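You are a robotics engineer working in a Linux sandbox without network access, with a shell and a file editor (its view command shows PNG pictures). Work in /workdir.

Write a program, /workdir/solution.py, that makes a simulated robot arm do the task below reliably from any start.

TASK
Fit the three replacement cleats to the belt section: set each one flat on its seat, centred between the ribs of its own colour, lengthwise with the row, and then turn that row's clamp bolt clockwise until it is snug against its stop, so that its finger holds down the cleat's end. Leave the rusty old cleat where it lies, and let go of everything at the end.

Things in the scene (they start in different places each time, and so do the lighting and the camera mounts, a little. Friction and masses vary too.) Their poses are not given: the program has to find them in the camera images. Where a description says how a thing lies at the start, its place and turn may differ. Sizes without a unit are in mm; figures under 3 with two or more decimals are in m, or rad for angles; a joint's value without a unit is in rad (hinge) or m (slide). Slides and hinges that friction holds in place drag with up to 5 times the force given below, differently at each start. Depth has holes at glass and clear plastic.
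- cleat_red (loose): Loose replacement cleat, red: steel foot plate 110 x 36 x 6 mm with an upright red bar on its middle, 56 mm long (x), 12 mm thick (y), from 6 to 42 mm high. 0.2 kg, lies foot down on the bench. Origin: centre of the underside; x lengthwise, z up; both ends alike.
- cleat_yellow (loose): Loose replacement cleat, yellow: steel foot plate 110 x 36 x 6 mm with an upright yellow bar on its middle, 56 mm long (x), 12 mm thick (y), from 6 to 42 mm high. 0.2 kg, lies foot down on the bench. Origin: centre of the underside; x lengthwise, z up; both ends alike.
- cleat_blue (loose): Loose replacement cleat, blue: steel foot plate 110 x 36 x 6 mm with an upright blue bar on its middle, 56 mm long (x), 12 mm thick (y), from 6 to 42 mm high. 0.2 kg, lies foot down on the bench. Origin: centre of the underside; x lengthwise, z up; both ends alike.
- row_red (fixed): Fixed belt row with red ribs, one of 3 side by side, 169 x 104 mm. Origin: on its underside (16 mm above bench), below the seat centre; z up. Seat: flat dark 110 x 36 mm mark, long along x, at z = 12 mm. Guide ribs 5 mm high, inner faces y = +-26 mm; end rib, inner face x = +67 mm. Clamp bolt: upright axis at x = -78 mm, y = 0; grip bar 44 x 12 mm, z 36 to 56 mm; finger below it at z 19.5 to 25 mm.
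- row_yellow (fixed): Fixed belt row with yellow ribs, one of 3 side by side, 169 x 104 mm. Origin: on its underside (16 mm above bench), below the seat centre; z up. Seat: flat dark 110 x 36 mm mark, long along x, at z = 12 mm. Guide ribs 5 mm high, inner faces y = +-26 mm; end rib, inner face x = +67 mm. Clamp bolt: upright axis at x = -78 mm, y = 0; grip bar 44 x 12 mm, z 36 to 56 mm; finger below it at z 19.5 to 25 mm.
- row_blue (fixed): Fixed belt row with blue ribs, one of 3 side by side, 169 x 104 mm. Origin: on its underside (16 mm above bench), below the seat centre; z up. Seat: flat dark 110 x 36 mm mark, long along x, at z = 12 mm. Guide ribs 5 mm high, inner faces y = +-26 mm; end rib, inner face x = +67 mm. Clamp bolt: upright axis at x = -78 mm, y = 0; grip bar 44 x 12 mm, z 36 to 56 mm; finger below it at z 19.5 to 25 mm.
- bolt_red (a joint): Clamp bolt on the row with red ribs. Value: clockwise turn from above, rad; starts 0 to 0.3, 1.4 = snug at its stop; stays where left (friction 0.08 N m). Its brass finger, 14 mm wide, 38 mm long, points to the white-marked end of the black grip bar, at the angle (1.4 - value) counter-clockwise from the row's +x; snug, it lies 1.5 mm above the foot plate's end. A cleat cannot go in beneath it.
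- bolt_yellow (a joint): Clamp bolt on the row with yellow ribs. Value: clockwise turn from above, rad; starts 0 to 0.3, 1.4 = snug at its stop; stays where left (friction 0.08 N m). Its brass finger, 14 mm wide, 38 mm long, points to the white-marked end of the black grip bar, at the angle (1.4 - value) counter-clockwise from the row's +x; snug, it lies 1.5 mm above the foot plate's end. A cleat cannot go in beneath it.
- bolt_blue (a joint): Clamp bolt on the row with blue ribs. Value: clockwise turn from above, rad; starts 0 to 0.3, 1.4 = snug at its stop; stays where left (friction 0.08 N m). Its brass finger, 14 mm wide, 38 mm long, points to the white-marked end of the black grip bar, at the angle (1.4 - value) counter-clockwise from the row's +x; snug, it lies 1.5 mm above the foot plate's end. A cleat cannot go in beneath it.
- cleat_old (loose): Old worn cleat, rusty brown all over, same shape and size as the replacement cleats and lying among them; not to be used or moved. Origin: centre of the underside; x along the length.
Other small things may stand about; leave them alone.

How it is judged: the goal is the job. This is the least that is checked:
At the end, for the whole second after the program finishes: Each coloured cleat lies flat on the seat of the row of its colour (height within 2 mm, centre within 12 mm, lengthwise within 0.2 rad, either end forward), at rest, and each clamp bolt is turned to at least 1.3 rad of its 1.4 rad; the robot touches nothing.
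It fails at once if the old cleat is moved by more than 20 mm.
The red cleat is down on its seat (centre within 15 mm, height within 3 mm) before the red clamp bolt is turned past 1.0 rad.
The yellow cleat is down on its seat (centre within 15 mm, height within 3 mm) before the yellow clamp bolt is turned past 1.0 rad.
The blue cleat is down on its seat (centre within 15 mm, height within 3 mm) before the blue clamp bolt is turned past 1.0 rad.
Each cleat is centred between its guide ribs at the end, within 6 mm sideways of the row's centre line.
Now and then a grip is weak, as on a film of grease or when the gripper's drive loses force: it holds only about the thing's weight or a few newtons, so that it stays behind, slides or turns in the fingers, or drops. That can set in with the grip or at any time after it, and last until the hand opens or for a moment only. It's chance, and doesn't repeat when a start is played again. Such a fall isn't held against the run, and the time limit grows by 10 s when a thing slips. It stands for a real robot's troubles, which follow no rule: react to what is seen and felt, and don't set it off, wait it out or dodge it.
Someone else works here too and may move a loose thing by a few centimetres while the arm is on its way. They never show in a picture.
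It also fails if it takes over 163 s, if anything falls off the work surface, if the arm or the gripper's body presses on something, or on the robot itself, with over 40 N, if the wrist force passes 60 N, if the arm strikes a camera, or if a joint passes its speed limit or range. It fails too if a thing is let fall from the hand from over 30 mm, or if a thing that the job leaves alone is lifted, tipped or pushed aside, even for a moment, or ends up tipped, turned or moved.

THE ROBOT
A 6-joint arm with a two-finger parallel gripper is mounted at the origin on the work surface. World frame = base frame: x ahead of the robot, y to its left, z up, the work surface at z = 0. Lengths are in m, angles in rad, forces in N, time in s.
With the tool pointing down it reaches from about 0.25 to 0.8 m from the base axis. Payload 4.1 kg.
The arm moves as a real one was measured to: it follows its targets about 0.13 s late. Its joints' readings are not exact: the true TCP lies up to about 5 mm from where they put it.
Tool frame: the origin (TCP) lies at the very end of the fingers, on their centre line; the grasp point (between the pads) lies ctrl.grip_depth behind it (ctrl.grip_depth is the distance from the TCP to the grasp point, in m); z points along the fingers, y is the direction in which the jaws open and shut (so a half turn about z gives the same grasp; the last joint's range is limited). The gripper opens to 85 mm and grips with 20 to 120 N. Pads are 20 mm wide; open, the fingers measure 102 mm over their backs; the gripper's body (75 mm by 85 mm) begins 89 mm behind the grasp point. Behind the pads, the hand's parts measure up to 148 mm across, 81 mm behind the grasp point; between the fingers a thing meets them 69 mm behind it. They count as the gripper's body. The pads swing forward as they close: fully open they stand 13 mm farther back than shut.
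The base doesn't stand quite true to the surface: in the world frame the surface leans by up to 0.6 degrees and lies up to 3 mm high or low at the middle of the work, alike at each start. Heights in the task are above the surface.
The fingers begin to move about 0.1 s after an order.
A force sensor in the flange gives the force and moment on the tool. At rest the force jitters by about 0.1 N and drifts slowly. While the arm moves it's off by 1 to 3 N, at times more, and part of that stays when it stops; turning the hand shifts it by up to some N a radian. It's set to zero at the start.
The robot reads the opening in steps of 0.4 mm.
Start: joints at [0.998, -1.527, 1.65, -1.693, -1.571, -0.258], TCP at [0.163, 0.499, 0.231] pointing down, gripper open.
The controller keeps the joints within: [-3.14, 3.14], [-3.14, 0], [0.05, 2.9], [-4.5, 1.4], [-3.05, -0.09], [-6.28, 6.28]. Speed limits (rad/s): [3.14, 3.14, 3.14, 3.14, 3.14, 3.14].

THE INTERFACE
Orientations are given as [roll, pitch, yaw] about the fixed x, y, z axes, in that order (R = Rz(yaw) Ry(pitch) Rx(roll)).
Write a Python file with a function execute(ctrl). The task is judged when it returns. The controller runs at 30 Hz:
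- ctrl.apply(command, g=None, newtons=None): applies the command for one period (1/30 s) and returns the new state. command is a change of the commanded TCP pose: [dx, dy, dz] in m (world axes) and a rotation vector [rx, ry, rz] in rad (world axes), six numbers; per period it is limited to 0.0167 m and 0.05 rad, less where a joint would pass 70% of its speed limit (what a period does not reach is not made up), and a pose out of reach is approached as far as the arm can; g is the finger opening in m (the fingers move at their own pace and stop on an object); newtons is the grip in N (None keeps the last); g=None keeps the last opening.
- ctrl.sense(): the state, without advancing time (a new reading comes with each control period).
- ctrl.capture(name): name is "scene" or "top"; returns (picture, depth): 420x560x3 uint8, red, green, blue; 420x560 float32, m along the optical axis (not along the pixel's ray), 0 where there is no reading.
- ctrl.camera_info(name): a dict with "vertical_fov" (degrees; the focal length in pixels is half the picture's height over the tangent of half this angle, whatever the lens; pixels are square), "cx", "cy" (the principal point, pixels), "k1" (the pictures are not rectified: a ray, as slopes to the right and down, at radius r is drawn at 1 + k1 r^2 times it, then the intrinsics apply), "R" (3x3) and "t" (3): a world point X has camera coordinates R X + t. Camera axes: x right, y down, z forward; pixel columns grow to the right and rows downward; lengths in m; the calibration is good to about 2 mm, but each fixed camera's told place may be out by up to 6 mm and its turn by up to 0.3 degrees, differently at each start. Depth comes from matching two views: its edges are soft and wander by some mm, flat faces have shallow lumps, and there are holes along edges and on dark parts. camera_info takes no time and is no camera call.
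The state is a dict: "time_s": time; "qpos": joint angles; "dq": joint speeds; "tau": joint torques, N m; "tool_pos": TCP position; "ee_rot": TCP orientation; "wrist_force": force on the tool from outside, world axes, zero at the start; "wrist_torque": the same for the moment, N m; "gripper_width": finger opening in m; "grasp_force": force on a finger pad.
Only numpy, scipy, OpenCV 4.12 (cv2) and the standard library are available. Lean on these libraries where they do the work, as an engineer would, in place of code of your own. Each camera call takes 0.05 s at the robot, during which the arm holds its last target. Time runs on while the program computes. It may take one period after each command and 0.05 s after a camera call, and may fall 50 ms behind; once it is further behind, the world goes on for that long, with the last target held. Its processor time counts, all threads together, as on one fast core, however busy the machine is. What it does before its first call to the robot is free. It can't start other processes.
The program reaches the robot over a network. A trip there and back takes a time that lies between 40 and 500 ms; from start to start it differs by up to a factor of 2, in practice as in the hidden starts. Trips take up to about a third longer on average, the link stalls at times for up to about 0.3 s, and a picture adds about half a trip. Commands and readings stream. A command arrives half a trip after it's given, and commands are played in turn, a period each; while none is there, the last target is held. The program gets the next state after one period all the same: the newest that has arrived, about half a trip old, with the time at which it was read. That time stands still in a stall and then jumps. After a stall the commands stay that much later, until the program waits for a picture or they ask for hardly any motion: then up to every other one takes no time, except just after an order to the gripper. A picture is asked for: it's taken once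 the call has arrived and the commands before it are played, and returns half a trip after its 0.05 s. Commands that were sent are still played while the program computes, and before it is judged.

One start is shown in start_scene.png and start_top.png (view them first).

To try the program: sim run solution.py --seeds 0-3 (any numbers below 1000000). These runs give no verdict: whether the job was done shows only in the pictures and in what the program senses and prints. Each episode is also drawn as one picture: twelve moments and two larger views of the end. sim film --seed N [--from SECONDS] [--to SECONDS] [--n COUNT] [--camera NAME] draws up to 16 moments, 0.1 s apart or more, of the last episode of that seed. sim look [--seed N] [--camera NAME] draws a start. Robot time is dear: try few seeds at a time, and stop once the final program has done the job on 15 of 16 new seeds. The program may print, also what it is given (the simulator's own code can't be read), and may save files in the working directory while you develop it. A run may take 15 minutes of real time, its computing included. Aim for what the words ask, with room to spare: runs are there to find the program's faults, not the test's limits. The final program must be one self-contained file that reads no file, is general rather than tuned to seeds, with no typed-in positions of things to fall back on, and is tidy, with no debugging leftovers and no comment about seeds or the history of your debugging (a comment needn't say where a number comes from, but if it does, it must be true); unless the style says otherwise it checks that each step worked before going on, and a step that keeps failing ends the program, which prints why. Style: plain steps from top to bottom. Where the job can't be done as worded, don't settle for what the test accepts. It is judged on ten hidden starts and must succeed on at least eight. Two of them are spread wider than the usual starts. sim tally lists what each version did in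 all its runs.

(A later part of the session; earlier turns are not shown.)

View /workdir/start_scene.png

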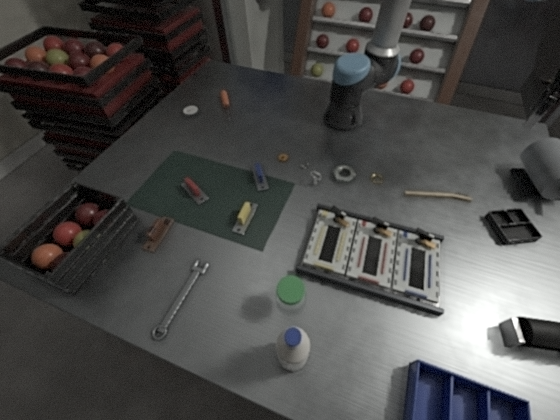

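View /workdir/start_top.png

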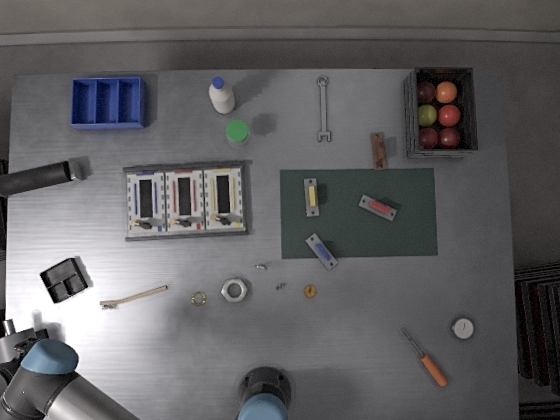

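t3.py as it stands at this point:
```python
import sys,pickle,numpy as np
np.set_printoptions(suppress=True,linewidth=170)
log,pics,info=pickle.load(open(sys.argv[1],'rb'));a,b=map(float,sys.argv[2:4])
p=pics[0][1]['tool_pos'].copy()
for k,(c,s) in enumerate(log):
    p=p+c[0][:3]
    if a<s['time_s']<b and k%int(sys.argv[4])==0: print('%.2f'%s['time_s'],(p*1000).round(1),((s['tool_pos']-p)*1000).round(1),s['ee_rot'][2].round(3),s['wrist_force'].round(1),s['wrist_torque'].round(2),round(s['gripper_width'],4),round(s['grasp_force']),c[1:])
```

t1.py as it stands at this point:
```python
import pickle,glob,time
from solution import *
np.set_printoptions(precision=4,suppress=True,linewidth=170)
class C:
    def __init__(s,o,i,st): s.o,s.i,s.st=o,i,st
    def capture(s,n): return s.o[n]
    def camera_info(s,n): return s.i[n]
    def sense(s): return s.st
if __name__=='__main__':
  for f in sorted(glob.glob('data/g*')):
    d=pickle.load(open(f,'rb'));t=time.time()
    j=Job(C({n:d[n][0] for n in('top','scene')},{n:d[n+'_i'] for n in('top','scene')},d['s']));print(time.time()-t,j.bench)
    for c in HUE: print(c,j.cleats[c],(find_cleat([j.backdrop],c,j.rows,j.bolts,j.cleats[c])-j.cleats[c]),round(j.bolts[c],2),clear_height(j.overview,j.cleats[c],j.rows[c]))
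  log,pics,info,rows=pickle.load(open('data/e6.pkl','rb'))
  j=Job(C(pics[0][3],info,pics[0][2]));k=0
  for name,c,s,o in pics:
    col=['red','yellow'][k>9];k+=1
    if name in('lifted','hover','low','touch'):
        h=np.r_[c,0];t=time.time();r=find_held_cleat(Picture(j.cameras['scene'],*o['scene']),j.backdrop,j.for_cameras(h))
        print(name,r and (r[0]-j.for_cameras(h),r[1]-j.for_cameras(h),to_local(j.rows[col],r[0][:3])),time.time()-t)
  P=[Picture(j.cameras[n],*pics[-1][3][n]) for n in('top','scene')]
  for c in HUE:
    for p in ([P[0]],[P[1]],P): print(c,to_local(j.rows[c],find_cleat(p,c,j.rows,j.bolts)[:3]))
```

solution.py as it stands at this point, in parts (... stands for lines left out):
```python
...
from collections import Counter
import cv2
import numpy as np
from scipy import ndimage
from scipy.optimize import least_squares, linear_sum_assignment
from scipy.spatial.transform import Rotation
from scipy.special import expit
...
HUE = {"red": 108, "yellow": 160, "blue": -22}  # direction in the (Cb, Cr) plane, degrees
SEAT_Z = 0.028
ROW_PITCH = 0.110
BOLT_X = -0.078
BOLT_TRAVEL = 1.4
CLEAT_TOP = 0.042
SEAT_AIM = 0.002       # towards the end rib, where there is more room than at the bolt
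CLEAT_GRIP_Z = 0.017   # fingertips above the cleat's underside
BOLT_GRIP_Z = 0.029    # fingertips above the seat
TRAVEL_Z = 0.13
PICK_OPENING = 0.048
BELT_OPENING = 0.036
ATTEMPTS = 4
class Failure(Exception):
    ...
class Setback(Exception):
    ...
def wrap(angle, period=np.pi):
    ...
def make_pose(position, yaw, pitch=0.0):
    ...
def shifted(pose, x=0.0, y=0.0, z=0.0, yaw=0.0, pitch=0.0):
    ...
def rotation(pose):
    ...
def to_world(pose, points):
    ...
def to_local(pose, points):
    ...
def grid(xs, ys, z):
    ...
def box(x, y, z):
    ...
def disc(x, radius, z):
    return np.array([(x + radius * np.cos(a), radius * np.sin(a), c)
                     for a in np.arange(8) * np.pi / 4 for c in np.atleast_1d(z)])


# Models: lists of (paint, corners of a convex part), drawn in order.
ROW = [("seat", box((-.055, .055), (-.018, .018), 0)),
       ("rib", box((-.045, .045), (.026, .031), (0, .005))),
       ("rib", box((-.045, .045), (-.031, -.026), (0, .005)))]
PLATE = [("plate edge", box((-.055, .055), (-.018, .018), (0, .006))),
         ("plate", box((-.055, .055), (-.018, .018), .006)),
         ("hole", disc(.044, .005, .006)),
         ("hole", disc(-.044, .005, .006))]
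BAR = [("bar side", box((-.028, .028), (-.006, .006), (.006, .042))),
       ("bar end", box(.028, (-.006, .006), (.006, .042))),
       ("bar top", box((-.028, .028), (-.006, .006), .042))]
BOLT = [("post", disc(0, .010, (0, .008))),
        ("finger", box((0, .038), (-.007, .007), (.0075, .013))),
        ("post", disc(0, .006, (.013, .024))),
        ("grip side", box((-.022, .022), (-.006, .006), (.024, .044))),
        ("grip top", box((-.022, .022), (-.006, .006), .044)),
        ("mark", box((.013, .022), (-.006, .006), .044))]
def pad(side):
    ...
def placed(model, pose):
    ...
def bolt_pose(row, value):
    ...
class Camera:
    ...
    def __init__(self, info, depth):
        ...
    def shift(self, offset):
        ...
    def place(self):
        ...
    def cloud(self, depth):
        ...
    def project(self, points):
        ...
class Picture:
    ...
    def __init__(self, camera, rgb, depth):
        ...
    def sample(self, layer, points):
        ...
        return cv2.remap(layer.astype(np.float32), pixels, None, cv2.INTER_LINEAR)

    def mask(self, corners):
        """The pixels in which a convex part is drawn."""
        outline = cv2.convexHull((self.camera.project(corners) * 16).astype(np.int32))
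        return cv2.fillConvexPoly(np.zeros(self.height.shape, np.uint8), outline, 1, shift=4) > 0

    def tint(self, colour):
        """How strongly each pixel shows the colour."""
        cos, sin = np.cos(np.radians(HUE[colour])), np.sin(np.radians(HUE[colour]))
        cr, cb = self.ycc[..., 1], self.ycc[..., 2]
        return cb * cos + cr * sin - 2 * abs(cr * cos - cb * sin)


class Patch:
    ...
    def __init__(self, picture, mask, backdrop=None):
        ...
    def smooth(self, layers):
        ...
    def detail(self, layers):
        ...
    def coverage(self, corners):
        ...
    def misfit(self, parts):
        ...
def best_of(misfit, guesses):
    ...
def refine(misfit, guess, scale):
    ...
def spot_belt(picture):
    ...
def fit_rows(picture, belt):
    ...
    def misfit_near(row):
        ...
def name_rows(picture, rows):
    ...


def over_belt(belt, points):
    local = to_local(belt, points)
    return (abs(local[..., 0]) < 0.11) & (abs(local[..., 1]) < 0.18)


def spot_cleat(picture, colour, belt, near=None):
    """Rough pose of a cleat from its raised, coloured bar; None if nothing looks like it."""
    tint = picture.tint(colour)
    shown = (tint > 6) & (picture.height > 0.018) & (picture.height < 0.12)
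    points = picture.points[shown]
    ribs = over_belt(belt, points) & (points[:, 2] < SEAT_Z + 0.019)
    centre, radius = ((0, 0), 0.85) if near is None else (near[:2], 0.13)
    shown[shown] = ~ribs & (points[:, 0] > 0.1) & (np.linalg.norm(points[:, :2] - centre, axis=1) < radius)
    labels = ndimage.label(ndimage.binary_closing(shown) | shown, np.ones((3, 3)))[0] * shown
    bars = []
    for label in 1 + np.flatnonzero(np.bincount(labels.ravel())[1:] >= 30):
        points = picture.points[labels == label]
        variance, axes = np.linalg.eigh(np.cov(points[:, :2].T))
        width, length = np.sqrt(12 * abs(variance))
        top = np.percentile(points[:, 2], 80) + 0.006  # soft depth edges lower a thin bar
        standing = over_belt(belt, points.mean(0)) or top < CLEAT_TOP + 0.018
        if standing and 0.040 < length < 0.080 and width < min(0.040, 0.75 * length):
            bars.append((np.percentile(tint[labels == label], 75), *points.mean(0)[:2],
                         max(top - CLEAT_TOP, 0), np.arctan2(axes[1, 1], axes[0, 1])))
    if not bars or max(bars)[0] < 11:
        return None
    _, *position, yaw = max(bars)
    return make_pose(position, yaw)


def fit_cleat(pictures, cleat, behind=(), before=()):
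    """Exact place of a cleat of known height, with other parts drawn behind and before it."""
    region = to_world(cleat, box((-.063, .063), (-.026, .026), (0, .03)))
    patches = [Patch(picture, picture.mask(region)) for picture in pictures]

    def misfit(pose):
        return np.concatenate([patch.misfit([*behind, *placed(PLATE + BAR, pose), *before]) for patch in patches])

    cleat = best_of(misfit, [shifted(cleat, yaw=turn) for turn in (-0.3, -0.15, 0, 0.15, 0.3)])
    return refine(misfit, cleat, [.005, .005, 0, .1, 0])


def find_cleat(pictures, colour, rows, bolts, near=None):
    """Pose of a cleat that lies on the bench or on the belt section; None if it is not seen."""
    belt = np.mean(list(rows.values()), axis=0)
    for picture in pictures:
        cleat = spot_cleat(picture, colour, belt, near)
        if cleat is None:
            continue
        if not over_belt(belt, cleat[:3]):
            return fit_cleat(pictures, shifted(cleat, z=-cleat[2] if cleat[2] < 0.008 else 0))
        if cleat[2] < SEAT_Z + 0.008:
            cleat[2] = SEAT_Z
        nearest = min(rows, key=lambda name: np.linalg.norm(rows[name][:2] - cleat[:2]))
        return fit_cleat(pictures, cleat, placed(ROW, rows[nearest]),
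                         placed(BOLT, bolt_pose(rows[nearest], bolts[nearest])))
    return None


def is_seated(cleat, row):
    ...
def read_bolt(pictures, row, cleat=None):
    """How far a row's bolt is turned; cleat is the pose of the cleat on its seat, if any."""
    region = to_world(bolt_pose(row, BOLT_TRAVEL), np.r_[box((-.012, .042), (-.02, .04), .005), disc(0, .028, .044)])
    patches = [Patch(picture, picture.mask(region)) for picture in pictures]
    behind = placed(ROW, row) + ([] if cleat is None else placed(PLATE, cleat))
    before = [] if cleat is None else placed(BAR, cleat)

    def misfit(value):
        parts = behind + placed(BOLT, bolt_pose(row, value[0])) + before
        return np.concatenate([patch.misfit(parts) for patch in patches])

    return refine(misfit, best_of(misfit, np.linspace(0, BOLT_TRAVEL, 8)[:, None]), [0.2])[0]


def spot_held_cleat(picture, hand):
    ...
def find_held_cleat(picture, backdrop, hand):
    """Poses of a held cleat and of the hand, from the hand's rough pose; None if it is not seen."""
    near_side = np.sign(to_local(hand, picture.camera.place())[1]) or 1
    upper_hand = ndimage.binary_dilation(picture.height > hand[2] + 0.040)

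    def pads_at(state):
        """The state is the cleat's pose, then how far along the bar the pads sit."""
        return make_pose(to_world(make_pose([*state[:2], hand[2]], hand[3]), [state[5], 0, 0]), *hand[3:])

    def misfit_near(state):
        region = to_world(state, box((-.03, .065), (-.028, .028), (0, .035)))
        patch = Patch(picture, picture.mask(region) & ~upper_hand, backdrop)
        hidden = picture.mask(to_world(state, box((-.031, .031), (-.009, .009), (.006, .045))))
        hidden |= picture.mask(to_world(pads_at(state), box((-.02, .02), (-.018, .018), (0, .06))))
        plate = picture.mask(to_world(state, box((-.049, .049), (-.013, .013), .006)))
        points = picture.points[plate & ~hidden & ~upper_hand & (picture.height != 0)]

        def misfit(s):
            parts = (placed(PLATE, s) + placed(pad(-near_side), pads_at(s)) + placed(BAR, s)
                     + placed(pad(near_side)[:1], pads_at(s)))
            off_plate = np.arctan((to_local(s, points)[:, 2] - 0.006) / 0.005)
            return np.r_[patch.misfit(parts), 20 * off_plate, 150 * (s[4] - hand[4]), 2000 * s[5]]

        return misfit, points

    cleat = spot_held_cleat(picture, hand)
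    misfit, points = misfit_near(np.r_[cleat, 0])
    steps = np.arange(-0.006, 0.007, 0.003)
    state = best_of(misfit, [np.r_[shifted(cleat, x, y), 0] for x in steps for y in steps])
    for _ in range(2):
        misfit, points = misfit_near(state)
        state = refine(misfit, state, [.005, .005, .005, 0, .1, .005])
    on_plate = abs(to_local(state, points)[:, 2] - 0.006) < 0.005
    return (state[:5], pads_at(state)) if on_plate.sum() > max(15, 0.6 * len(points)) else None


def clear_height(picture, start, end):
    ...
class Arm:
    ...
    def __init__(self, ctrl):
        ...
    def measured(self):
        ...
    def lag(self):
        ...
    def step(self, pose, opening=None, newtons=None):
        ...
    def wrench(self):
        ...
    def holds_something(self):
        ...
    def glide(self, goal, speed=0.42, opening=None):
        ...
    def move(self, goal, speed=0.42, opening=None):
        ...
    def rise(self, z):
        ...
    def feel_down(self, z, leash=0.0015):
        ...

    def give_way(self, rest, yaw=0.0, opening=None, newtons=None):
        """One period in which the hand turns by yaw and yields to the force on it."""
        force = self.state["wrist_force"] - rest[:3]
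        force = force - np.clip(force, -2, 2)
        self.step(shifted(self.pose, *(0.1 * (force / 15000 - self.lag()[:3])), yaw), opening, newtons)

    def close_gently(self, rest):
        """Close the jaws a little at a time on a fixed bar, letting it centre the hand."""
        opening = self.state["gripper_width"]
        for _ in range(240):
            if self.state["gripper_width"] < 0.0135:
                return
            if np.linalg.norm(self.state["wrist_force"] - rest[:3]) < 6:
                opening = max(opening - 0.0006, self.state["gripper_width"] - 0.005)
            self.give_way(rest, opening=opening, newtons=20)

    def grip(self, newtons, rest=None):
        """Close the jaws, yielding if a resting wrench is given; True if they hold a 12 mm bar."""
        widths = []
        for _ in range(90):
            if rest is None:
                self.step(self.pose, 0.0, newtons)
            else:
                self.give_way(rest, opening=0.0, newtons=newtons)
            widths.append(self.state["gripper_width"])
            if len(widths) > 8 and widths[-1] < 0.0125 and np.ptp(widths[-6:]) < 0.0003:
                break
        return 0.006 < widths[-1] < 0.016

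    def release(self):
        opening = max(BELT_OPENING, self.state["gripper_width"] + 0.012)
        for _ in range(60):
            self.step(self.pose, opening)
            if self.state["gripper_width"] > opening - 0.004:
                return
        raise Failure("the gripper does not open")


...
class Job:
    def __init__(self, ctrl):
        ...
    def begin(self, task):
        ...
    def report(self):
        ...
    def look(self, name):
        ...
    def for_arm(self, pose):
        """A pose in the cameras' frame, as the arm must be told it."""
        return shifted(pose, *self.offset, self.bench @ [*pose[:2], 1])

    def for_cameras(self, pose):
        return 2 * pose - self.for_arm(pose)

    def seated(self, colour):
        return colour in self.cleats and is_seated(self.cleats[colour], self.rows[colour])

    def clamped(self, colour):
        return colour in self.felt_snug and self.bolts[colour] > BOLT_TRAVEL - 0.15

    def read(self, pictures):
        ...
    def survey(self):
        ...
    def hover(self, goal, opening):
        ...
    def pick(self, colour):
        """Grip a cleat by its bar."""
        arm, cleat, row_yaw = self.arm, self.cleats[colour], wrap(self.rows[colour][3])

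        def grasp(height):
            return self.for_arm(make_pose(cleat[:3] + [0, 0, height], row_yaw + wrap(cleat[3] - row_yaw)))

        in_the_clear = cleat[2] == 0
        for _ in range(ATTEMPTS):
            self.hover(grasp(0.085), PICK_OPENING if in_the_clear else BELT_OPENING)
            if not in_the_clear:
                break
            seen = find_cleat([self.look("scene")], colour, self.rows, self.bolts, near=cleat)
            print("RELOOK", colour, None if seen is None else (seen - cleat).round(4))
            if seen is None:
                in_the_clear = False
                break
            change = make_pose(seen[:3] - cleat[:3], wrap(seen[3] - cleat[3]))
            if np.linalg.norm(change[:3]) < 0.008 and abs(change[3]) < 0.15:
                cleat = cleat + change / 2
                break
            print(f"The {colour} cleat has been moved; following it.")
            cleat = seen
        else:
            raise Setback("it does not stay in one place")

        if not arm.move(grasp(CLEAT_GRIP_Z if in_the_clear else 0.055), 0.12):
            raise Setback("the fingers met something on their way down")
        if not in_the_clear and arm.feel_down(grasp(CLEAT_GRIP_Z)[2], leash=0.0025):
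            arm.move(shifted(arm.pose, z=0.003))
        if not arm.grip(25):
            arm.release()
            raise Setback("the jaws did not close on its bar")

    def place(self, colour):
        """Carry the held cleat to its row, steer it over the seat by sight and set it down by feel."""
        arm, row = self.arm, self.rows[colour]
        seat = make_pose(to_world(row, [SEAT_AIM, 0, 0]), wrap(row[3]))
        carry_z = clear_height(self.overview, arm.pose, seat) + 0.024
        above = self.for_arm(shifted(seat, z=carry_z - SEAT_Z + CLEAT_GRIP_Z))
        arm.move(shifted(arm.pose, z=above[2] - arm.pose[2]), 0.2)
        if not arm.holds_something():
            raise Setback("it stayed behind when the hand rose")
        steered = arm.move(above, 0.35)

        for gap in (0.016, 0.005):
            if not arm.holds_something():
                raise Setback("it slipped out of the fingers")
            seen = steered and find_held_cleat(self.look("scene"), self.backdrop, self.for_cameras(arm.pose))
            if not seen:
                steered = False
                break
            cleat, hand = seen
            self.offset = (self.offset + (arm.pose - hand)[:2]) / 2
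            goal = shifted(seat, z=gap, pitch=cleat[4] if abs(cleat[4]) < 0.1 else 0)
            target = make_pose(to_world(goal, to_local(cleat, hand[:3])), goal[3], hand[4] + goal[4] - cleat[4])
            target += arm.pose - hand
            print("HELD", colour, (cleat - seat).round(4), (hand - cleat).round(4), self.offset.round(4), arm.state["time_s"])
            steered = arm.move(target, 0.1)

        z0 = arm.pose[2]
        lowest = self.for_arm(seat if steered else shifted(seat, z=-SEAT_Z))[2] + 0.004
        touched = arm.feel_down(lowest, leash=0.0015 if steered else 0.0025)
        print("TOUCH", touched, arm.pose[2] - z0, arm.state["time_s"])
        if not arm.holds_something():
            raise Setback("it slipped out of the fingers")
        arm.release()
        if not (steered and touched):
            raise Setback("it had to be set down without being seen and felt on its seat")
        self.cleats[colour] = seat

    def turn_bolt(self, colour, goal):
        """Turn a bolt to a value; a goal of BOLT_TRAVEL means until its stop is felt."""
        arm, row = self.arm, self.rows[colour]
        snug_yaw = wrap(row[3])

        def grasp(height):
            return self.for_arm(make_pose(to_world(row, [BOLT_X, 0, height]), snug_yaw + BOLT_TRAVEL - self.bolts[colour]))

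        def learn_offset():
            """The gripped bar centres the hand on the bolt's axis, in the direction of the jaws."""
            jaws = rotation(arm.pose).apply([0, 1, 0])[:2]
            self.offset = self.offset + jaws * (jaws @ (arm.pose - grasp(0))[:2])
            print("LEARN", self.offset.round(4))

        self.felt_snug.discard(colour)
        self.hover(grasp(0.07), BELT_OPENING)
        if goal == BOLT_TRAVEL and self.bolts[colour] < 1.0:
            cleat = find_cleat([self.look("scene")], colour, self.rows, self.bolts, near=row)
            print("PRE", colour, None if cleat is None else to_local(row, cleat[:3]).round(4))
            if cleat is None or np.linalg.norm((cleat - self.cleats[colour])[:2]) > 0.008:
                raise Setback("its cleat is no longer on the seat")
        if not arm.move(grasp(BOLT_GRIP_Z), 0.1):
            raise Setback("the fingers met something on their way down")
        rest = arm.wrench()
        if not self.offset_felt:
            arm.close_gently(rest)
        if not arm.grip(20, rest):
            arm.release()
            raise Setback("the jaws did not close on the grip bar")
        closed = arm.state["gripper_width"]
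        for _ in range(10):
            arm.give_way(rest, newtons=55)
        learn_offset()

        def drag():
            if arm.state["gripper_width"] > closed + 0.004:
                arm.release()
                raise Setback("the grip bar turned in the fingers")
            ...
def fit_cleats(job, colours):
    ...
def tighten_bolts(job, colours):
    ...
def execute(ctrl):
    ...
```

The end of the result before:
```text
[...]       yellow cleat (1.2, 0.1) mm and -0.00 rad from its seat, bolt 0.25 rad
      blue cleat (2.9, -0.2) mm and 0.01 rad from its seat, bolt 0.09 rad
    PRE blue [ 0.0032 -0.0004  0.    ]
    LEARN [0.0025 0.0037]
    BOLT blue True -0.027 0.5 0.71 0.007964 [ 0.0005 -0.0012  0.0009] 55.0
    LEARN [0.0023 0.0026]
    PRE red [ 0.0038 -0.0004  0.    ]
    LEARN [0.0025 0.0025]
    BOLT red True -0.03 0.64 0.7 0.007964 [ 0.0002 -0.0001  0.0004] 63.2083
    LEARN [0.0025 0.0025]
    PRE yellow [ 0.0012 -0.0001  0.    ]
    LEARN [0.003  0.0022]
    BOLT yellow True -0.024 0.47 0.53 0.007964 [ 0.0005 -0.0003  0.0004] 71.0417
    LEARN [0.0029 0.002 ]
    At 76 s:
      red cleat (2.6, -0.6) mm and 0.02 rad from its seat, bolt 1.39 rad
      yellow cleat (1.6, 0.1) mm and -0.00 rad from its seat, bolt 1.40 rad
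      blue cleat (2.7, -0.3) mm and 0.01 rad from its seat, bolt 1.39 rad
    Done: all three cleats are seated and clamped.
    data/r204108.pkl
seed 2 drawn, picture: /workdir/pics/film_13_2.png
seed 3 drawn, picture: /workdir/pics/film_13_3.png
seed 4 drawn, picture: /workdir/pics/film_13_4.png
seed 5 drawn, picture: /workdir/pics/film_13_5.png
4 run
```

```bash
cd /workdir; export OMP_NUM_THREADS=1; python3 t3.py data/r204420.pkl 49.5 61 9; cat > t4.py <<'E'
from t1 import *
log,pics,info=pickle.load(open('data/r204193.pkl','rb'))
j=Job(C({p[0]:p[2] for p in pics[:2]},info,pics[0][1]));T=[];c=j.cleats['yellow']
for n,s,o in [pics[1]]+[p for p in pics if 17<p[1]['time_s']<27]:
    p=Picture(j.cameras['scene'],*o);u,v=p.camera.project(c[:3]).astype(int);sl=np.s_[v-45:v+25,u-35:u+35]
    print(s['time_s'],s['tool_pos'],spot_cleat(p,'yellow',np.mean(list(j.rows.values()),0),c))
    hh=cv2.applyColorMap(np.clip(p.height/.1*255,0,255).astype(np.uint8),cv2.COLORMAP_TURBO)
    tt=cv2.applyColorMap(np.clip(p.tint('yellow')*10,0,255).astype(np.uint8),cv2.COLORMAP_TURBO)
    T.append(cv2.resize(np.vstack([o[0][sl][...,::-1],hh[sl],tt[sl]]),None,fx=5,fy=5,interpolation=cv2.INTER_NEAREST))
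log,pics,info=pickle.load(open('data/r204420.pkl','rb'))
j=Job(C({p[0]:p[2] for p in pics[:2]},info,pics[0][1]));U=[]
for n,s,o in [p for p in pics if p[0]=='top'][1:]+[pics[-1]]:
    u,v=j.cameras[n].project(j.rows['red'][:3]).astype(int);U.append(cv2.resize(o[0][v-45:v+42,u-35:u+35,::-1],(280,350),interpolation=cv2.INTER_CUBIC))
cv2.imwrite('pics/a.png',np.hstack(T+[np.vstack(U)]))
E
python3 t4.py
```

View /workdir/pics/a.png

```text
49.75 [530.1 288.7  57.2] [0. 0. 0.] 1.022 [-0.2 -0.5  0. ] [ 0.   -0.01 -0.01] 0.034 0 (0.02983799999999998, 20)
50.04 [530.1 288.7  57.2] [-0. -0. -0.] 1.022 [-0.2 -0.4 -0.1] [-0.   -0.01 -0.01] 0.029 0 (0.024466, 20)
50.36 [530.1 288.7  57.2] [-0. -0. -0.] 1.022 [-0.4 -0.3 -0.1] [-0.   -0.   -0.01] 0.0235 0 (0.01916, 20)
50.66 [529.9 288.8  57.1] [-0.5  0.4 -0.1] 1.022 [-6.7  2.2  3.7] [0.88 2.14 0.  ] 0.0181 4 (0.014360000000000001, 20)
50.97 [529.2 289.2  57.3] [-0.2  0.3 -0.1] 1.023 [-7.8  2.4  5.6] [0.88 2.5  0.02] 0.0148 20 (0.014360000000000001, 20)
51.27 [528.8 289.4  57.3] [-0.1  0.2 -0. ] 1.022 [-2.9  1.8  1.3] [0.61 0.95 0.02] 0.0148 19 (0.011960000000000002, 20)
51.57 [528.7 289.5  57.3] [-0.1  0.1 -0. ] 1.022 [-1.3  1.   0.8] [0.37 0.5  0.02] 0.0148 19 (0.009842, 20)
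51.87 [528.7 289.6  57.3] [-0.1  0.1 -0. ] 1.022 [-0.9  0.3  0.6] [0.21 0.33 0.02] 0.0148 19 (0.009842, 20)
52.17 [528.6 289.7  57.3] [-0.  0.  0.] 1.022 [-0.4  0.3  0.4] [0.11 0.22 0.02] 0.0148 20 (0.009842, 20)
52.44 [528.6 289.7  57.3] [-0.  0. -0.] 1.022 [-0.3  0.3  0.5] [0.07 0.16 0.02] 0.0148 20 (0.009842, 20)
52.74 [528.6 289.7  57.3] [-0.  0.  0.] 1.022 [-0.2  0.1 -0. ] [0.03 0.11 0.02] 0.0148 20 (0.009842, 20)
53.06 [528.6 289.7  57.3] [-0.  0.  0.] 1.022 [-0.  -0.3  0. ] [0.01 0.07 0.02] 0.0148 20 (0.009842, 20)
53.37 [528.5 289.7  57.3] [-0. -0. -0.] 1.022 [0.3 0.  0.3] [-0.01  0.05  0.02] 0.0148 20 (0.009842, 20)
53.67 [528.5 289.7  57.3] [-0. -0. -0.] 1.022 [ 0.2 -0.1  0. ] [-0.01  0.03  0.02] 0.0148 20 (0.009842, 20)
53.97 [528.5 289.7  57.3] [-0. -0. -0.] 1.022 [ 0.3 -0.2  0.2] [-0.01  0.03  0.02] 0.0148 20 (0.009842, 20)
54.27 [528.5 289.7  57.3] [ 0. -0.  0.] 1.022 [ 0.1 -0.3 -0. ] [-0.02  0.02  0.02] 0.0148 20 (0.009842, 20)
54.57 [528.5 289.7  57.3] [-0. -0. -0.] 1.022 [ 0.3 -0.3  0.1] [-0.02  0.01  0.02] 0.0148 20 (0.009842, 20)
54.87 [528.5 289.7  57.3] [-0. -0.  0.] 1.022 [ 0.2 -0.2  0.1] [-0.02  0.01  0.02] 0.0148 20 (0.009842, 20)
55.16 [528.5 289.7  57.3] [-0. -0. -0.] 1.022 [ 0.1 -0.2 -0. ] [-0.02  0.    0.02] 0.0148 20 (0.009842, 20)
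55.46 [528.5 289.7  57.3] [-0. -0.  0.] 1.022 [ 0.4 -0.2  0. ] [-0.02  0.01  0.02] 0.0148 20 (0.009842, 20)
55.77 [528.5 289.7  57.3] [ 0. -0.  0.] 1.022 [ 0.1 -0.   0.1] [-0.01  0.    0.02] 0.0148 20 (0.009842, 20)
56.07 [528.5 289.7  57.3] [-0. -0. -0.] 1.022 [ 0.2 -0.3 -0.1] [-0.01  0.01  0.02] 0.0148 20 (0.009842, 20)
56.37 [528.5 289.7  57.3] [-0. -0. -0.] 1.022 [ 0.2 -0.2  0. ] [-0.01  0.    0.02] 0.0148 20 (0.009842, 20)
56.66 [528.5 289.7  57.3] [-0. -0.  0.] 1.022 [ 0.1 -0.   0. ] [-0.02  0.01  0.02] 0.0148 20 (0.009842, 20)
56.97 [528.5 289.7  57.3] [-0. -0. -0.] 1.022 [ 0.3 -0.2  0. ] [-0.01  0.    0.02] 0.0148 20 (0.009842, 20)
57.27 [528.5 289.7  57.3] [-0. -0.  0.] 1.022 [ 0.3 -0.2  0.1] [-0.02  0.01  0.02] 0.0148 20 (0.009842, 20)
57.56 [528.5 289.7  57.3] [-0.  0.  0.] 1.022 [ 0.2 -0.2  0. ] [-0.02 -0.01  0.03] 0.0148 20 (0.0, 20)
57.87 [528.5 289.7  57.3] [-0.  0. -0.] 1.022 [ 0.2 -0.2 -0.1] [-0.02  0.    0.02] 0.0148 20 (0.0, 20)
58.17 [528.5 289.7  57.3] [ 0. -0.  0.] 1.022 [ 0.2 -0.2 -0. ] [-0.    0.01  0.02] 0.0148 20 (0.0, 20)
58.47 [528.5 289.7  57.3] [ 0. -0.  0.] 1.022 [ 0.1 -0.2 -0.1] [-0.01  0.01  0.02] 0.0148 20 (0.0, 20)
58.77 [528.5 289.7  57.3] [-0.  0.  0.] 1.022 [ 0.1 -0.3 -0. ] [-0.01 -0.    0.03] 0.0148 20 (0.0, 20)
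59.06 [528.5 289.7  57.3] [-0.  0. -0.] 1.022 [ 0.3  0.  -0.1] [-0.02  0.    0.02] 0.0148 20 (0.0, 20)
59.36 [528.5 289.7  57.3] [-0.  0. -0.] 1.022 [ 0.3 -0.2 -0.1] [-0.01  0.01  0.03] 0.0148 20 (0.0, 20)
59.67 [528.5 289.7  57.3] [-0.  0. -0.] 1.022 [ 0.1 -0.2 -0. ] [-0.02  0.01  0.02] 0.0148 20 (0.0, 20)
59.97 [528.5 289.7  57.3] [-0. -0. -0.] 1.022 [-0.  -0.3 -0.1] [-0.02  0.    0.02] 0.0148 20 (0.0, 20)
60.25 [528.5 289.7  57.3] [-0. -0. -0.] 1.022 [ 0.3 -0.1  0. ] [-0.03  0.01  0.03] 0.0148 20 (0.0, 20)
60.56 [528.5 289.7  57.3] [-0. -0. -0.] 1.022 [ 0.3 -0.2  0.1] [-0.01 -0.    0.03] 0.0148 20 (None, 55)
60.85 [528.5 289.8  58.4] [ 0.2  0.  -0. ] 1.022 [-3.3 -1.7  8.5] [-0.39  1.12  0.27] 0.008 60 (None, None)
0.3167 [0.1625 0.4992 0.2311] [ 0.6199 -0.3077  0.0019  1.769   0.    ]
20.1333 [ 0.6149 -0.3076  0.0842] [ 0.6231 -0.3036  0.0086  1.9344  0.    ]
20.7917 [ 0.6213 -0.3     0.0928] [ 0.6246 -0.3015  0.0076  1.9635  0.    ]
21.45 [ 0.6259 -0.2959  0.0842] None
```

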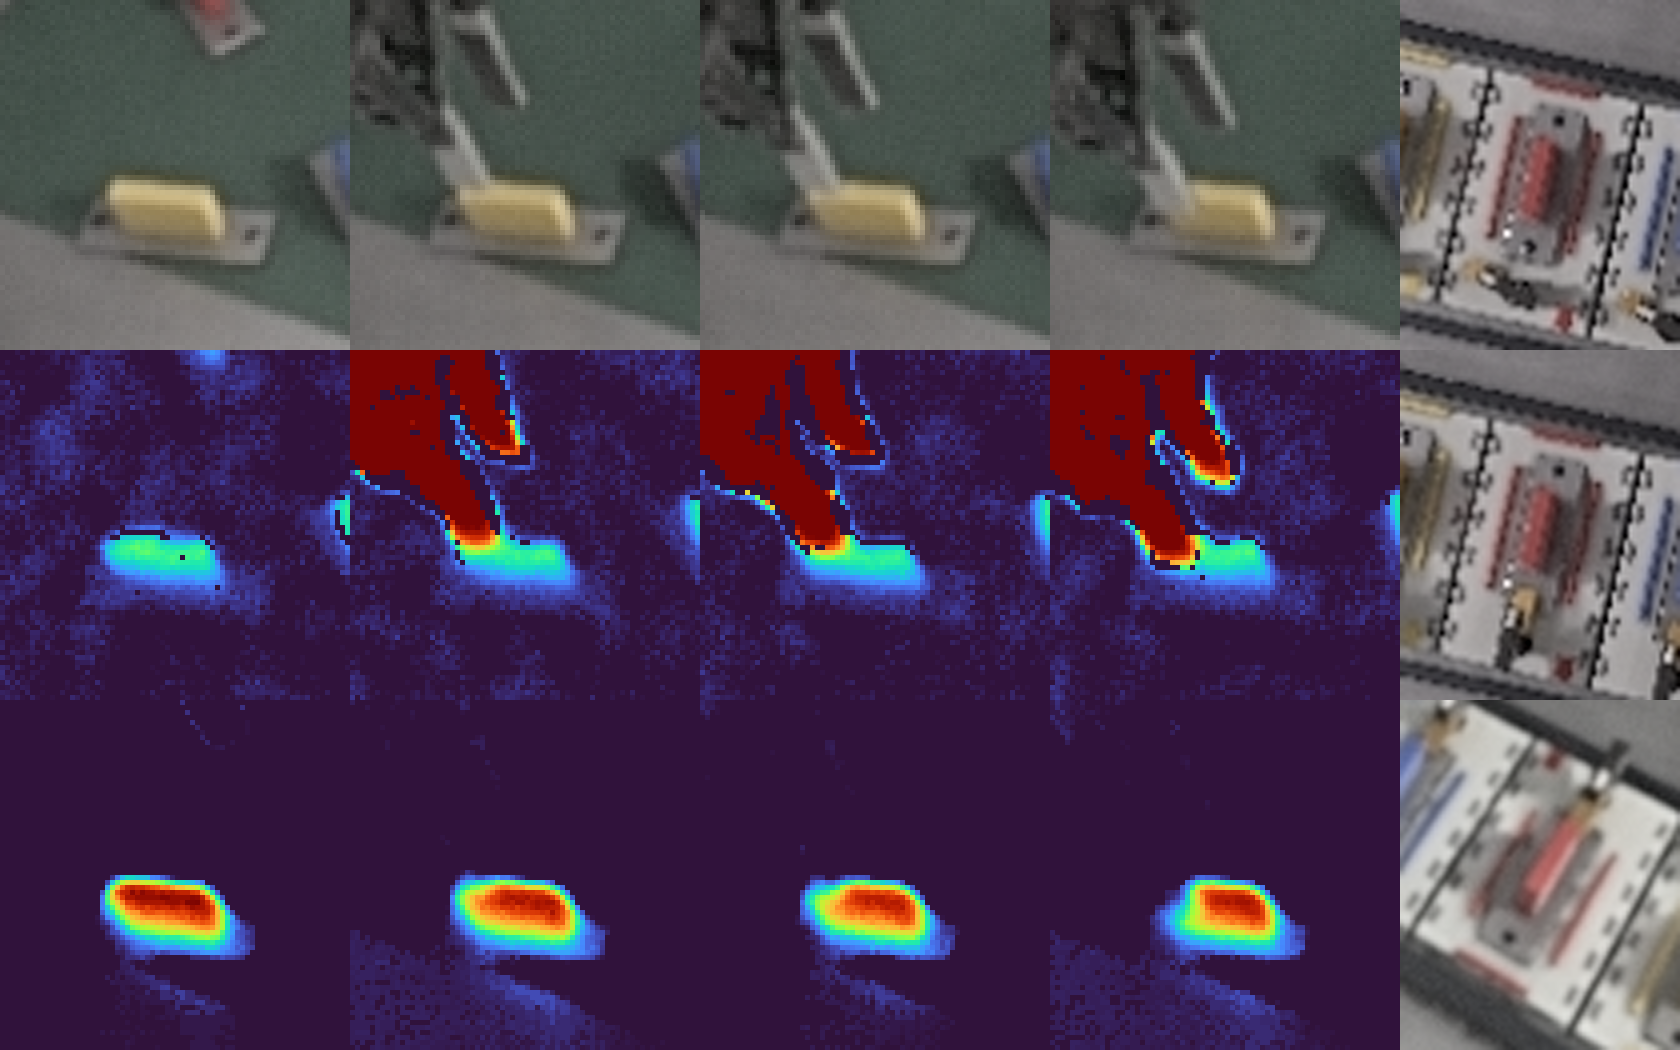

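```bash
cd /workdir; export OMP_NUM_THREADS=1; cat > t5.py <<'E'
from t1 import *
import solution as S
from scipy.optimize import minimize
items=[]
for f in sorted(glob.glob('data/r*')):
    log,pics,info=pickle.load(open(f,'rb'))
    j=Job(C({p[0]:p[2] for p in pics[:2]},info,pics[0][1]))
    for t,c in ((3.8,'r204193'),(5.3,'r204420')):
        if c in f: print('trigger',[ (l[1]['tool_pos']-j.cleats['red'][:3]).round(3) for l in log if abs(l[1]['time_s']-t)<.02])
    tops=[i for i,p in enumerate(pics) if p[0]=='top']
    P=lambda i:[Picture(j.cameras[p[0]],*p[2]) for p in pics[i:i+2]]
    p0,p1,p2=P(0),P(tops[-2]),P(tops[-1])
    for c,row in j.rows.items():
        cl=find_cleat(p1,c,j.rows,j.bolts)
        region = to_world(bolt_pose(row, BOLT_TRAVEL), np.r_[box((-.012, .042), (-.02, .04), .005), disc(0, .028, .044)])
        items.append((row,None,j.bolts[c],p0,[Patch(p,p.mask(region)) for p in p0]))
        items.append((row,cl,1.4,p2,[Patch(p,p.mask(region)) for p in p2]))
def setm(q):
    q=q/1000
    S.BOLT[:]=[("post", disc(0, q[0], (0, q[1]))),("finger", box((q[2], .038), (-.007, .007), (.0075, .013))),("finger top", box((q[2], .038), (-.007, .007), .013)),
        ("stem", disc(0, q[3], (.013, .024))),("grip side", box((-.022, .022), (-.006, .006), (.024, .044))),("grip top", box((-.022, .022), (-.006, .006), .044)),("mark", box((q[4], q[5]), (-q[6], q[6]), .0445))]
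    S.PLATE[2:]=[("hole", disc(q[7], q[8], .006)),("hole", disc(-q[7], q[8], .006))]
def mis(q):
    setm(q);o=[]
    for row,cl,v,_,ps in items:
        parts=placed(ROW,row)+([] if cl is None else placed(S.PLATE,cl))+placed(S.BOLT,bolt_pose(row,v))+([] if cl is None else placed(BAR,cl))
        o+=[p.misfit(parts) for p in ps]
    return np.concatenate(o)
def rb():
    for sel in ((0,),(1,),(0,1)):
        v=np.array([read_bolt([p[k] for k in sel],row,cl) for row,cl,_,p,_ in items]);print(sel,v[1::2].mean().round(3),v[1::2].std().round(3),v[1::2].min().round(2),v[::2].round(2))
rb()
q=np.array([10,8,-2,6,13,22,6,44,5.])
for _ in range(2):
    q=refine(mis,q,np.ones(9)*3);print(q.round(1));setm(q)
    items=[(r,cl,v if cl is not None else read_bolt(p,r),p,ps) for r,cl,v,p,ps in items]
rb()
E
python3 t5.py
```

```text
trigger [array([-0.072,  0.229,  0.156])]
trigger [array([-0.146,  0.032,  0.13 ])]
(0,) 1.342 0.025 1.3 [0.28 0.04 0.2  0.06 0.19 0.22 0.12 0.28 0.12 0.29 0.23 0.26 0.21 0.09 0.2  0.13 0.16 0.2 ]
(1,) 1.325 0.351 -0.12 [ 0.28 -0.05  0.15  0.14  0.2   0.18  0.11  0.23  0.08  0.38  0.15  0.22  0.27  0.19  0.29  0.16  0.15  0.25]
(0, 1) 1.362 0.028 1.31 [0.28 0.   0.19 0.07 0.19 0.19 0.12 0.26 0.08 0.32 0.16 0.22 0.22 0.13 0.26 0.13 0.15 0.2 ]
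[10.1 -2.2 -0.8  7.7  9.4 22.6  3.8 44.9  8.2]
[10.1 -2.2 -0.8  7.8  9.4 22.6  3.8 45.   8.3]
(0,) 1.388 0.02 1.34 [0.3  0.08 0.2  0.19 0.21 0.32 0.12 0.27 0.15 0.3  0.26 0.26 0.21 0.11 0.25 0.14 0.18 0.21]
(1,) 1.387 0.029 1.34 [0.34 0.01 0.2  0.14 0.2  0.28 0.15 0.31 0.12 0.38 0.18 0.26 0.28 0.2  0.33 0.17 0.18 0.22]
(0, 1) 1.386 0.023 1.34 [0.34 0.04 0.2  0.15 0.2  0.28 0.13 0.28 0.14 0.36 0.2  0.26 0.23 0.13 0.27 0.16 0.18 0.21]
```

```bash
cd /workdir; python3 - <<'E'
s=open('solution.py').read()
def rep(a,b):
    global s
    assert s.count(a)>=1,a
    s=s.replace(a,b)
def between(a,b,new):
    global s
    i=s.index(a);j=s.index(b,i);s=s[:i]+new+s[j:]
rep('disc(.044, .005, .006)','disc(.045, .007, .006)');rep('disc(-.044, .005, .006)','disc(-.045, .007, .006)')
between('BOLT = [','\n\ndef pad','''BOLT = [("washer", disc(0, .010, 0)),
        ("finger side", box((0, .038), (-.007, .007), (.0075, .013))),
        ("finger top", box((0, .038), (-.007, .007), .013)),
        ("stem", disc(0, .008, (.013, .024))),
        ("grip side", box((-.022, .022), (-.006, .006), (.024, .044))),
        ("grip top", box((-.022, .022), (-.006, .006), .044)),
        ("mark", box((.010, .022), (-.004, .004), .044))]
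''')
rep('''    def tint(self''','''    def above(self, z):
        """The pixels that show something higher than z, and their blurred surroundings."""
        return ndimage.binary_dilation(self.height > z, iterations=2)

    def tint(self''')
rep('ndimage.binary_dilation(picture.height > hand[2] + 0.040)','picture.above(hand[2] + 0.045)')
between('def spot_cleat','    points = picture.points[shown]','''def spot_cleat(picture, colour, belt, near=None):
    """Rough pose of a cleat from its raised, coloured bar; None if nothing looks like it."""
    tint = picture.tint(colour)
    ceiling = 0.12 if near is None else near[2] + CLEAT_TOP + 0.025
    shown = (tint > 6) & (picture.height > 0.018) & ~picture.above(ceiling)
''')
rep('''    patches = [Patch(picture, picture.mask(region)) for picture in pictures]

    def misfit(pose):''','''    masks = [picture.mask(region) & ~picture.above(cleat[2] + CLEAT_TOP + 0.025) for picture in pictures]
    patches = [Patch(picture, mask) for picture, mask in zip(pictures, masks) if mask.any()]

    def misfit(pose):''')
rep('''    cleat = best_of(misfit, [shifted(cleat, yaw=turn) for turn in (-0.3, -0.15, 0, 0.15, 0.3)])
''','''    cleat = best_of(misfit, [make_pose(to_world(cleat, [x, y, 0]), cleat[3] + turn) for turn in (-0.2, 0, 0.2)
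                             for x in (-0.005, 0, 0.005) for y in (-0.003, 0.003)])
''')
rep('cleat[2] if cleat[2] < 0.008 else 0','cleat[2] if cleat[2] < 0.010 else 0')
rep('grasp(0.085)','grasp(0.1)')
# gripper
between('    def close_gently','    def release','''    def close_gently(self, rest):
        """Close the jaws a little at a time on a fixed bar, letting it centre the hand."""
        opening = self.state["gripper_width"]
        for _ in range(180):
            if np.linalg.norm(self.state["wrist_force"] - rest[:3]) < 6:
                if opening < 0.011 or self.state["grasp_force"] > 15:
                    return
                opening = max(opening - 0.0006, self.state["gripper_width"] - 0.005)
            self.give_way(rest, opening=opening, newtons=20)

    def grip(self, newtons, rest=None):
        """Close the jaws until they stand still, yielding if a resting wrench is given; returns their width."""
        width, since = None, None
        for period in range(90):
            if rest is None:
                self.step(self.pose, 0.0, newtons)
            else:
                self.give_way(rest, opening=0.0, newtons=newtons)
            if self.state["gripper_width"] != width:
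                width, since = self.state["gripper_width"], self.state["time_s"]
            if period > 10 and width < 0.022 and self.state["time_s"] > since + 0.15:
                break
        return width

''')
rep('if not arm.grip(25):','if not 0.005 < arm.grip(25) < 0.016:')
between('        if not arm.grip(20, rest):','        learn_offset()\n','''        arm.grip(20, rest)
        closed = arm.grip(55, rest)
        if not 0.004 < closed < 0.016:
            arm.release()
            raise Setback("the jaws did not close on the grip bar")
''')
between('        def learn_offset','        self.felt_snug.discard','')
rep('        learn_offset()\n','        self.learn_offset(grasp(0))\n')
rep('''    def seated(self''','''    def learn_offset(self, hand, share=1.0):
        """Correct the offset from where the hand is in the cameras' frame. A gripped bar
        tells that only in the direction of the jaws."""
        jaws = rotation(self.arm.pose).apply([0, 1, 0])[:2]
        self.offset = self.offset + share * jaws * (jaws @ (self.arm.pose - self.for_arm(hand))[:2])
        print("LEARN", self.offset.round(4))

    def seated(self''')
rep('self.learn_offset(grasp(0))','self.learn_offset(bolt_pose(row, 0))')
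rep('self.hover(grasp(0.07), BELT_OPENING)','self.hover(grasp(0.07), BELT_OPENING if self.offset_felt else BELT_OPENING + 0.006)')
between('        steered = arm.move(above, 0.35)','    def turn_bolt','''        on_course = arm.move(above, 0.35)

        for gap in (0.016, 0.005):
            if not (on_course and arm.holds_something()):
                break
            seen = find_held_cleat(self.look("scene"), self.backdrop, self.for_cameras(arm.pose))
            if seen is None:
                # Stay high enough for a cleat that has slid down to the fingertips.
                target = shifted(arm.pose, z=min(self.for_arm(seat)[2] + CLEAT_TOP + 0.005 - arm.pose[2], 0))
                print("UNSEEN")
            else:
                cleat, hand = seen
                self.learn_offset(hand, share=0.6)
                goal = shifted(seat, z=gap, pitch=cleat[4] if abs(cleat[4]) < 0.1 else 0)
                wanted = make_pose(to_world(goal, to_local(cleat, hand[:3])), goal[3], hand[4] + goal[4] - cleat[4])
                target = arm.pose + wanted - hand
                print("HELD", colour, (cleat - seat).round(4), (hand - cleat).round(4), arm.state["time_s"])
            on_course = arm.move(target, 0.1)

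        z0 = arm.pose[2]
        supported = arm.holds_something() and arm.feel_down(self.for_arm(shifted(seat, z=-SEAT_Z))[2])
        print("TOUCH", supported, arm.pose[2] - z0, arm.state["time_s"])
        if not arm.holds_something():
            raise Setback("it slipped out of the fingers")
        if not supported:
            raise Failure(f"nothing was felt beneath the {colour} cleat")
        arm.release()
        if not on_course:
            raise Setback("the hand was stopped on its way and had to set it down")

''')
open('solution.py','w').write(s)
E
export OMP_NUM_THREADS=1; python3 ds.py | grep -v '|' | tail -28; python3 - <<'E'
from t1 import *
for f in sorted(glob.glob('data/r*')):
    log,pics,info=pickle.load(open(f,'rb'));t=time.time()
    j=Job(C({p[0]:p[2] for p in pics[:2]},info,pics[0][1]));print(f,time.time()-t)
    for n,s,o in pics[2:]:
        if n=='scene' and s['gripper_width']>.04 and s['tool_pos'][2]<.12:
            c=min(HUE,key=lambda c:np.linalg.norm(j.cleats[c][:2]-s['tool_pos'][:2]));r=find_cleat([Picture(j.cameras[n],*o)],c,j.rows,j.bolts,j.cleats[c]);print(' ',c,None if r is None else r-j.cleats[c])
    t=[i for i,p in enumerate(pics) if p[0]=='top']
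    for i in t[-2:]:
        j.read([Picture(j.cameras[p[0]],*p[2]) for p in pics[i:i+2]]);print(np.array([np.r_[to_local(j.rows[c],j.cleats[c][:3])[:2]*1000,j.bolts[c]] for c in HUE]).round(2).ravel())
E
```

```text
data/r199775.pkl red [  nan   nan   nan  0.17  0.87 -0.47]
data/r199775.pkl yellow [-1.88 -0.13 -1.17  0.01  0.04 -1.01]
data/r199775.pkl yellow [-2.06 -0.7  -1.93  0.01  0.69 -1.76]
data/r204108.pkl blue [-2.12  0.46  0.56  0.02 -1.45 -3.14]
data/r204108.pkl blue [-1.16  0.29 -1.54 -0.05 -1.65 -3.29]
data/r204108.pkl red [-0.3   1.88 -0.23 -0.   -2.99 -1.6 ]
data/r204108.pkl red [ 0.25  0.8  -0.23 -0.01 -2.72 -2.72]
data/r204108.pkl yellow [ -0.12   0.31  -1.57  -0.01 -12.03  -0.54]
data/r204108.pkl yellow [ 0.83 -0.08 -0.08 -0.   -7.53 -1.43]
data/r204127.pkl yellow [-1.26  0.26 -0.42  0.02 -8.09 -2.18]
data/r204127.pkl yellow [-0.7  -0.16 -0.57  0.01 -4.66 -3.34]
data/r204127.pkl blue [-0.86  3.15 -3.07 -0.03 -9.35  1.53]
data/r204127.pkl blue [-0.16  0.79 -0.13  0.01 -9.95 -0.76]
data/r204127.pkl red [ -0.6    1.83  -0.69   0.01 -14.     2.2 ]
data/r204127.pkl red [ -0.98   1.07  -1.27   0.01 -12.74   1.14]
data/r204193.pkl red [-1.28 -1.66 -0.58  0.02  0.39 -4.48]
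data/r204193.pkl red [-0.38 -2.78  0.87  0.02  0.68 -5.59]
data/r204193.pkl yellow [-3.02 -0.45 -1.65  0.01 -2.54 -3.43]
data/r204193.pkl yellow [-1.88 -0.73 -0.67  0.   -0.22 -3.63]
data/r204193.pkl blue [-1.26  3.44 -4.42 -0.04 -7.78 -0.26]
data/r204193.pkl blue [-1.52  1.43 -4.65 -0.04 -8.98 -2.33]
data/r204420.pkl yellow [-0.53 -0.37 -1.02 -0.01 -2.56  1.37]
data/r204420.pkl yellow [ 1.3  -0.54  0.32 -0.01  1.74  0.3 ]
data/r204420.pkl red [-0.85  1.51 -0.58 -0.03  4.61  1.27]
data/r204420.pkl red [-1.24  1.31 -0.28  0.   -5.82  3.23]
data/r204420.pkl blue [-1.89  1.6  -1.93 -0.   -3.06  3.13]
data/r204420.pkl blue [-1.15  1.84  0.42  0.03 -0.41  2.84]
mean [-0.95  0.55 -0.93  0.  ] rms [1.3  1.35 1.57 0.04] max [3.02 3.44 4.65 0.17] 0.33
data/r199576.pkl 1.4613401889801025
  yellow [-0.0018 -0.0038  0.      0.0024  0.    ]
  blue [-0.0009 -0.0014  0.      0.0094  0.    ]
  red [-0.0009 -0.0008  0.      0.0021  0.    ]
[ 2.29 -0.95  0.33  3.88 -1.44  0.04  1.61  0.36  0.19]
[ 3.   -1.11  1.4   3.75 -1.38  1.42  1.72  0.41  1.42]
data/r199775.pkl 1.408569097518921
  blue [ 0.0013 -0.0029  0.      0.0037  0.    ]
  red [-0.0005 -0.002   0.     -0.0045  0.    ]
  yellow [ 0.0009 -0.0039  0.      0.0131  0.    ]
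[ 5.61 -1.04  0.15  1.7  -1.    0.2   0.55  3.03  0.26]
[ 5.14 -0.69  1.37  1.65 -1.11  1.38  0.95  3.16  1.4 ]
data/r204108.pkl 1.4807531833648682
  blue [ 0.0018 -0.0001  0.      0.0103  0.    ]
  red [ 0.0018 -0.0015  0.      0.0023  0.    ]
  yellow [ 0.0046 -0.0039  0.     -0.0062  0.    ]
[ 1.82 -1.01  0.12  1.1   0.14  0.28  2.91 -0.25  0.13]
[ 1.61 -0.89  1.39  1.23  0.14  1.4   2.41 -0.31  1.41]
data/r204127.pkl 1.3364458084106445
  yellow [ 0.0006 -0.0001  0.      0.0053  0.    ]
  blue [ 0.0023  0.0018  0.     -0.011   0.    ]
  red [ 0.0051 -0.0004  0.     -0.0029  0.    ]
[ 2.71 -0.93  0.33  2.18  0.21  0.18  1.96 -0.7   0.24]
[ 2.5  -1.    1.36  2.1   0.04  1.39  1.91 -0.89  1.37]
data/r204193.pkl 1.7083680629730225
  red [-0.0081  0.0268  0.      0.0099  0.    ]
  red [-0.0081  0.0268  0.      0.01    0.    ]
  yellow [ 0.0016  0.0018  0.     -0.0036  0.    ]
  yellow [ 0.0018  0.0021  0.     -0.0036  0.    ]
  yellow [ 0.0017  0.0018  0.     -0.0033  0.    ]
  blue [0.0027 0.0032 0.     0.0027 0.    ]
[ 2.3   2.82  0.22  3.71  0.69  0.13  3.52 -1.52  0.26]
[ 2.11  2.74  1.38  2.98  0.77  1.34  2.93 -1.6   1.36]
data/r204420.pkl 1.2607436180114746
  yellow [-0.0001 -0.0006  0.     -0.0005  0.    ]
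  red [ 0.0174 -0.0086  0.     -0.0049  0.    ]
  red [ 0.0173 -0.0086  0.     -0.0067  0.    ]
  blue [-0.0002 -0.0002  0.     -0.0031  0.    ]
[ 3.02 -1.04  0.15  0.71  0.67  0.18  2.57 -1.77  0.21]
[ 1.17 -1.96  1.36  0.85  0.53  1.39  2.4  -1.6   1.38]
```

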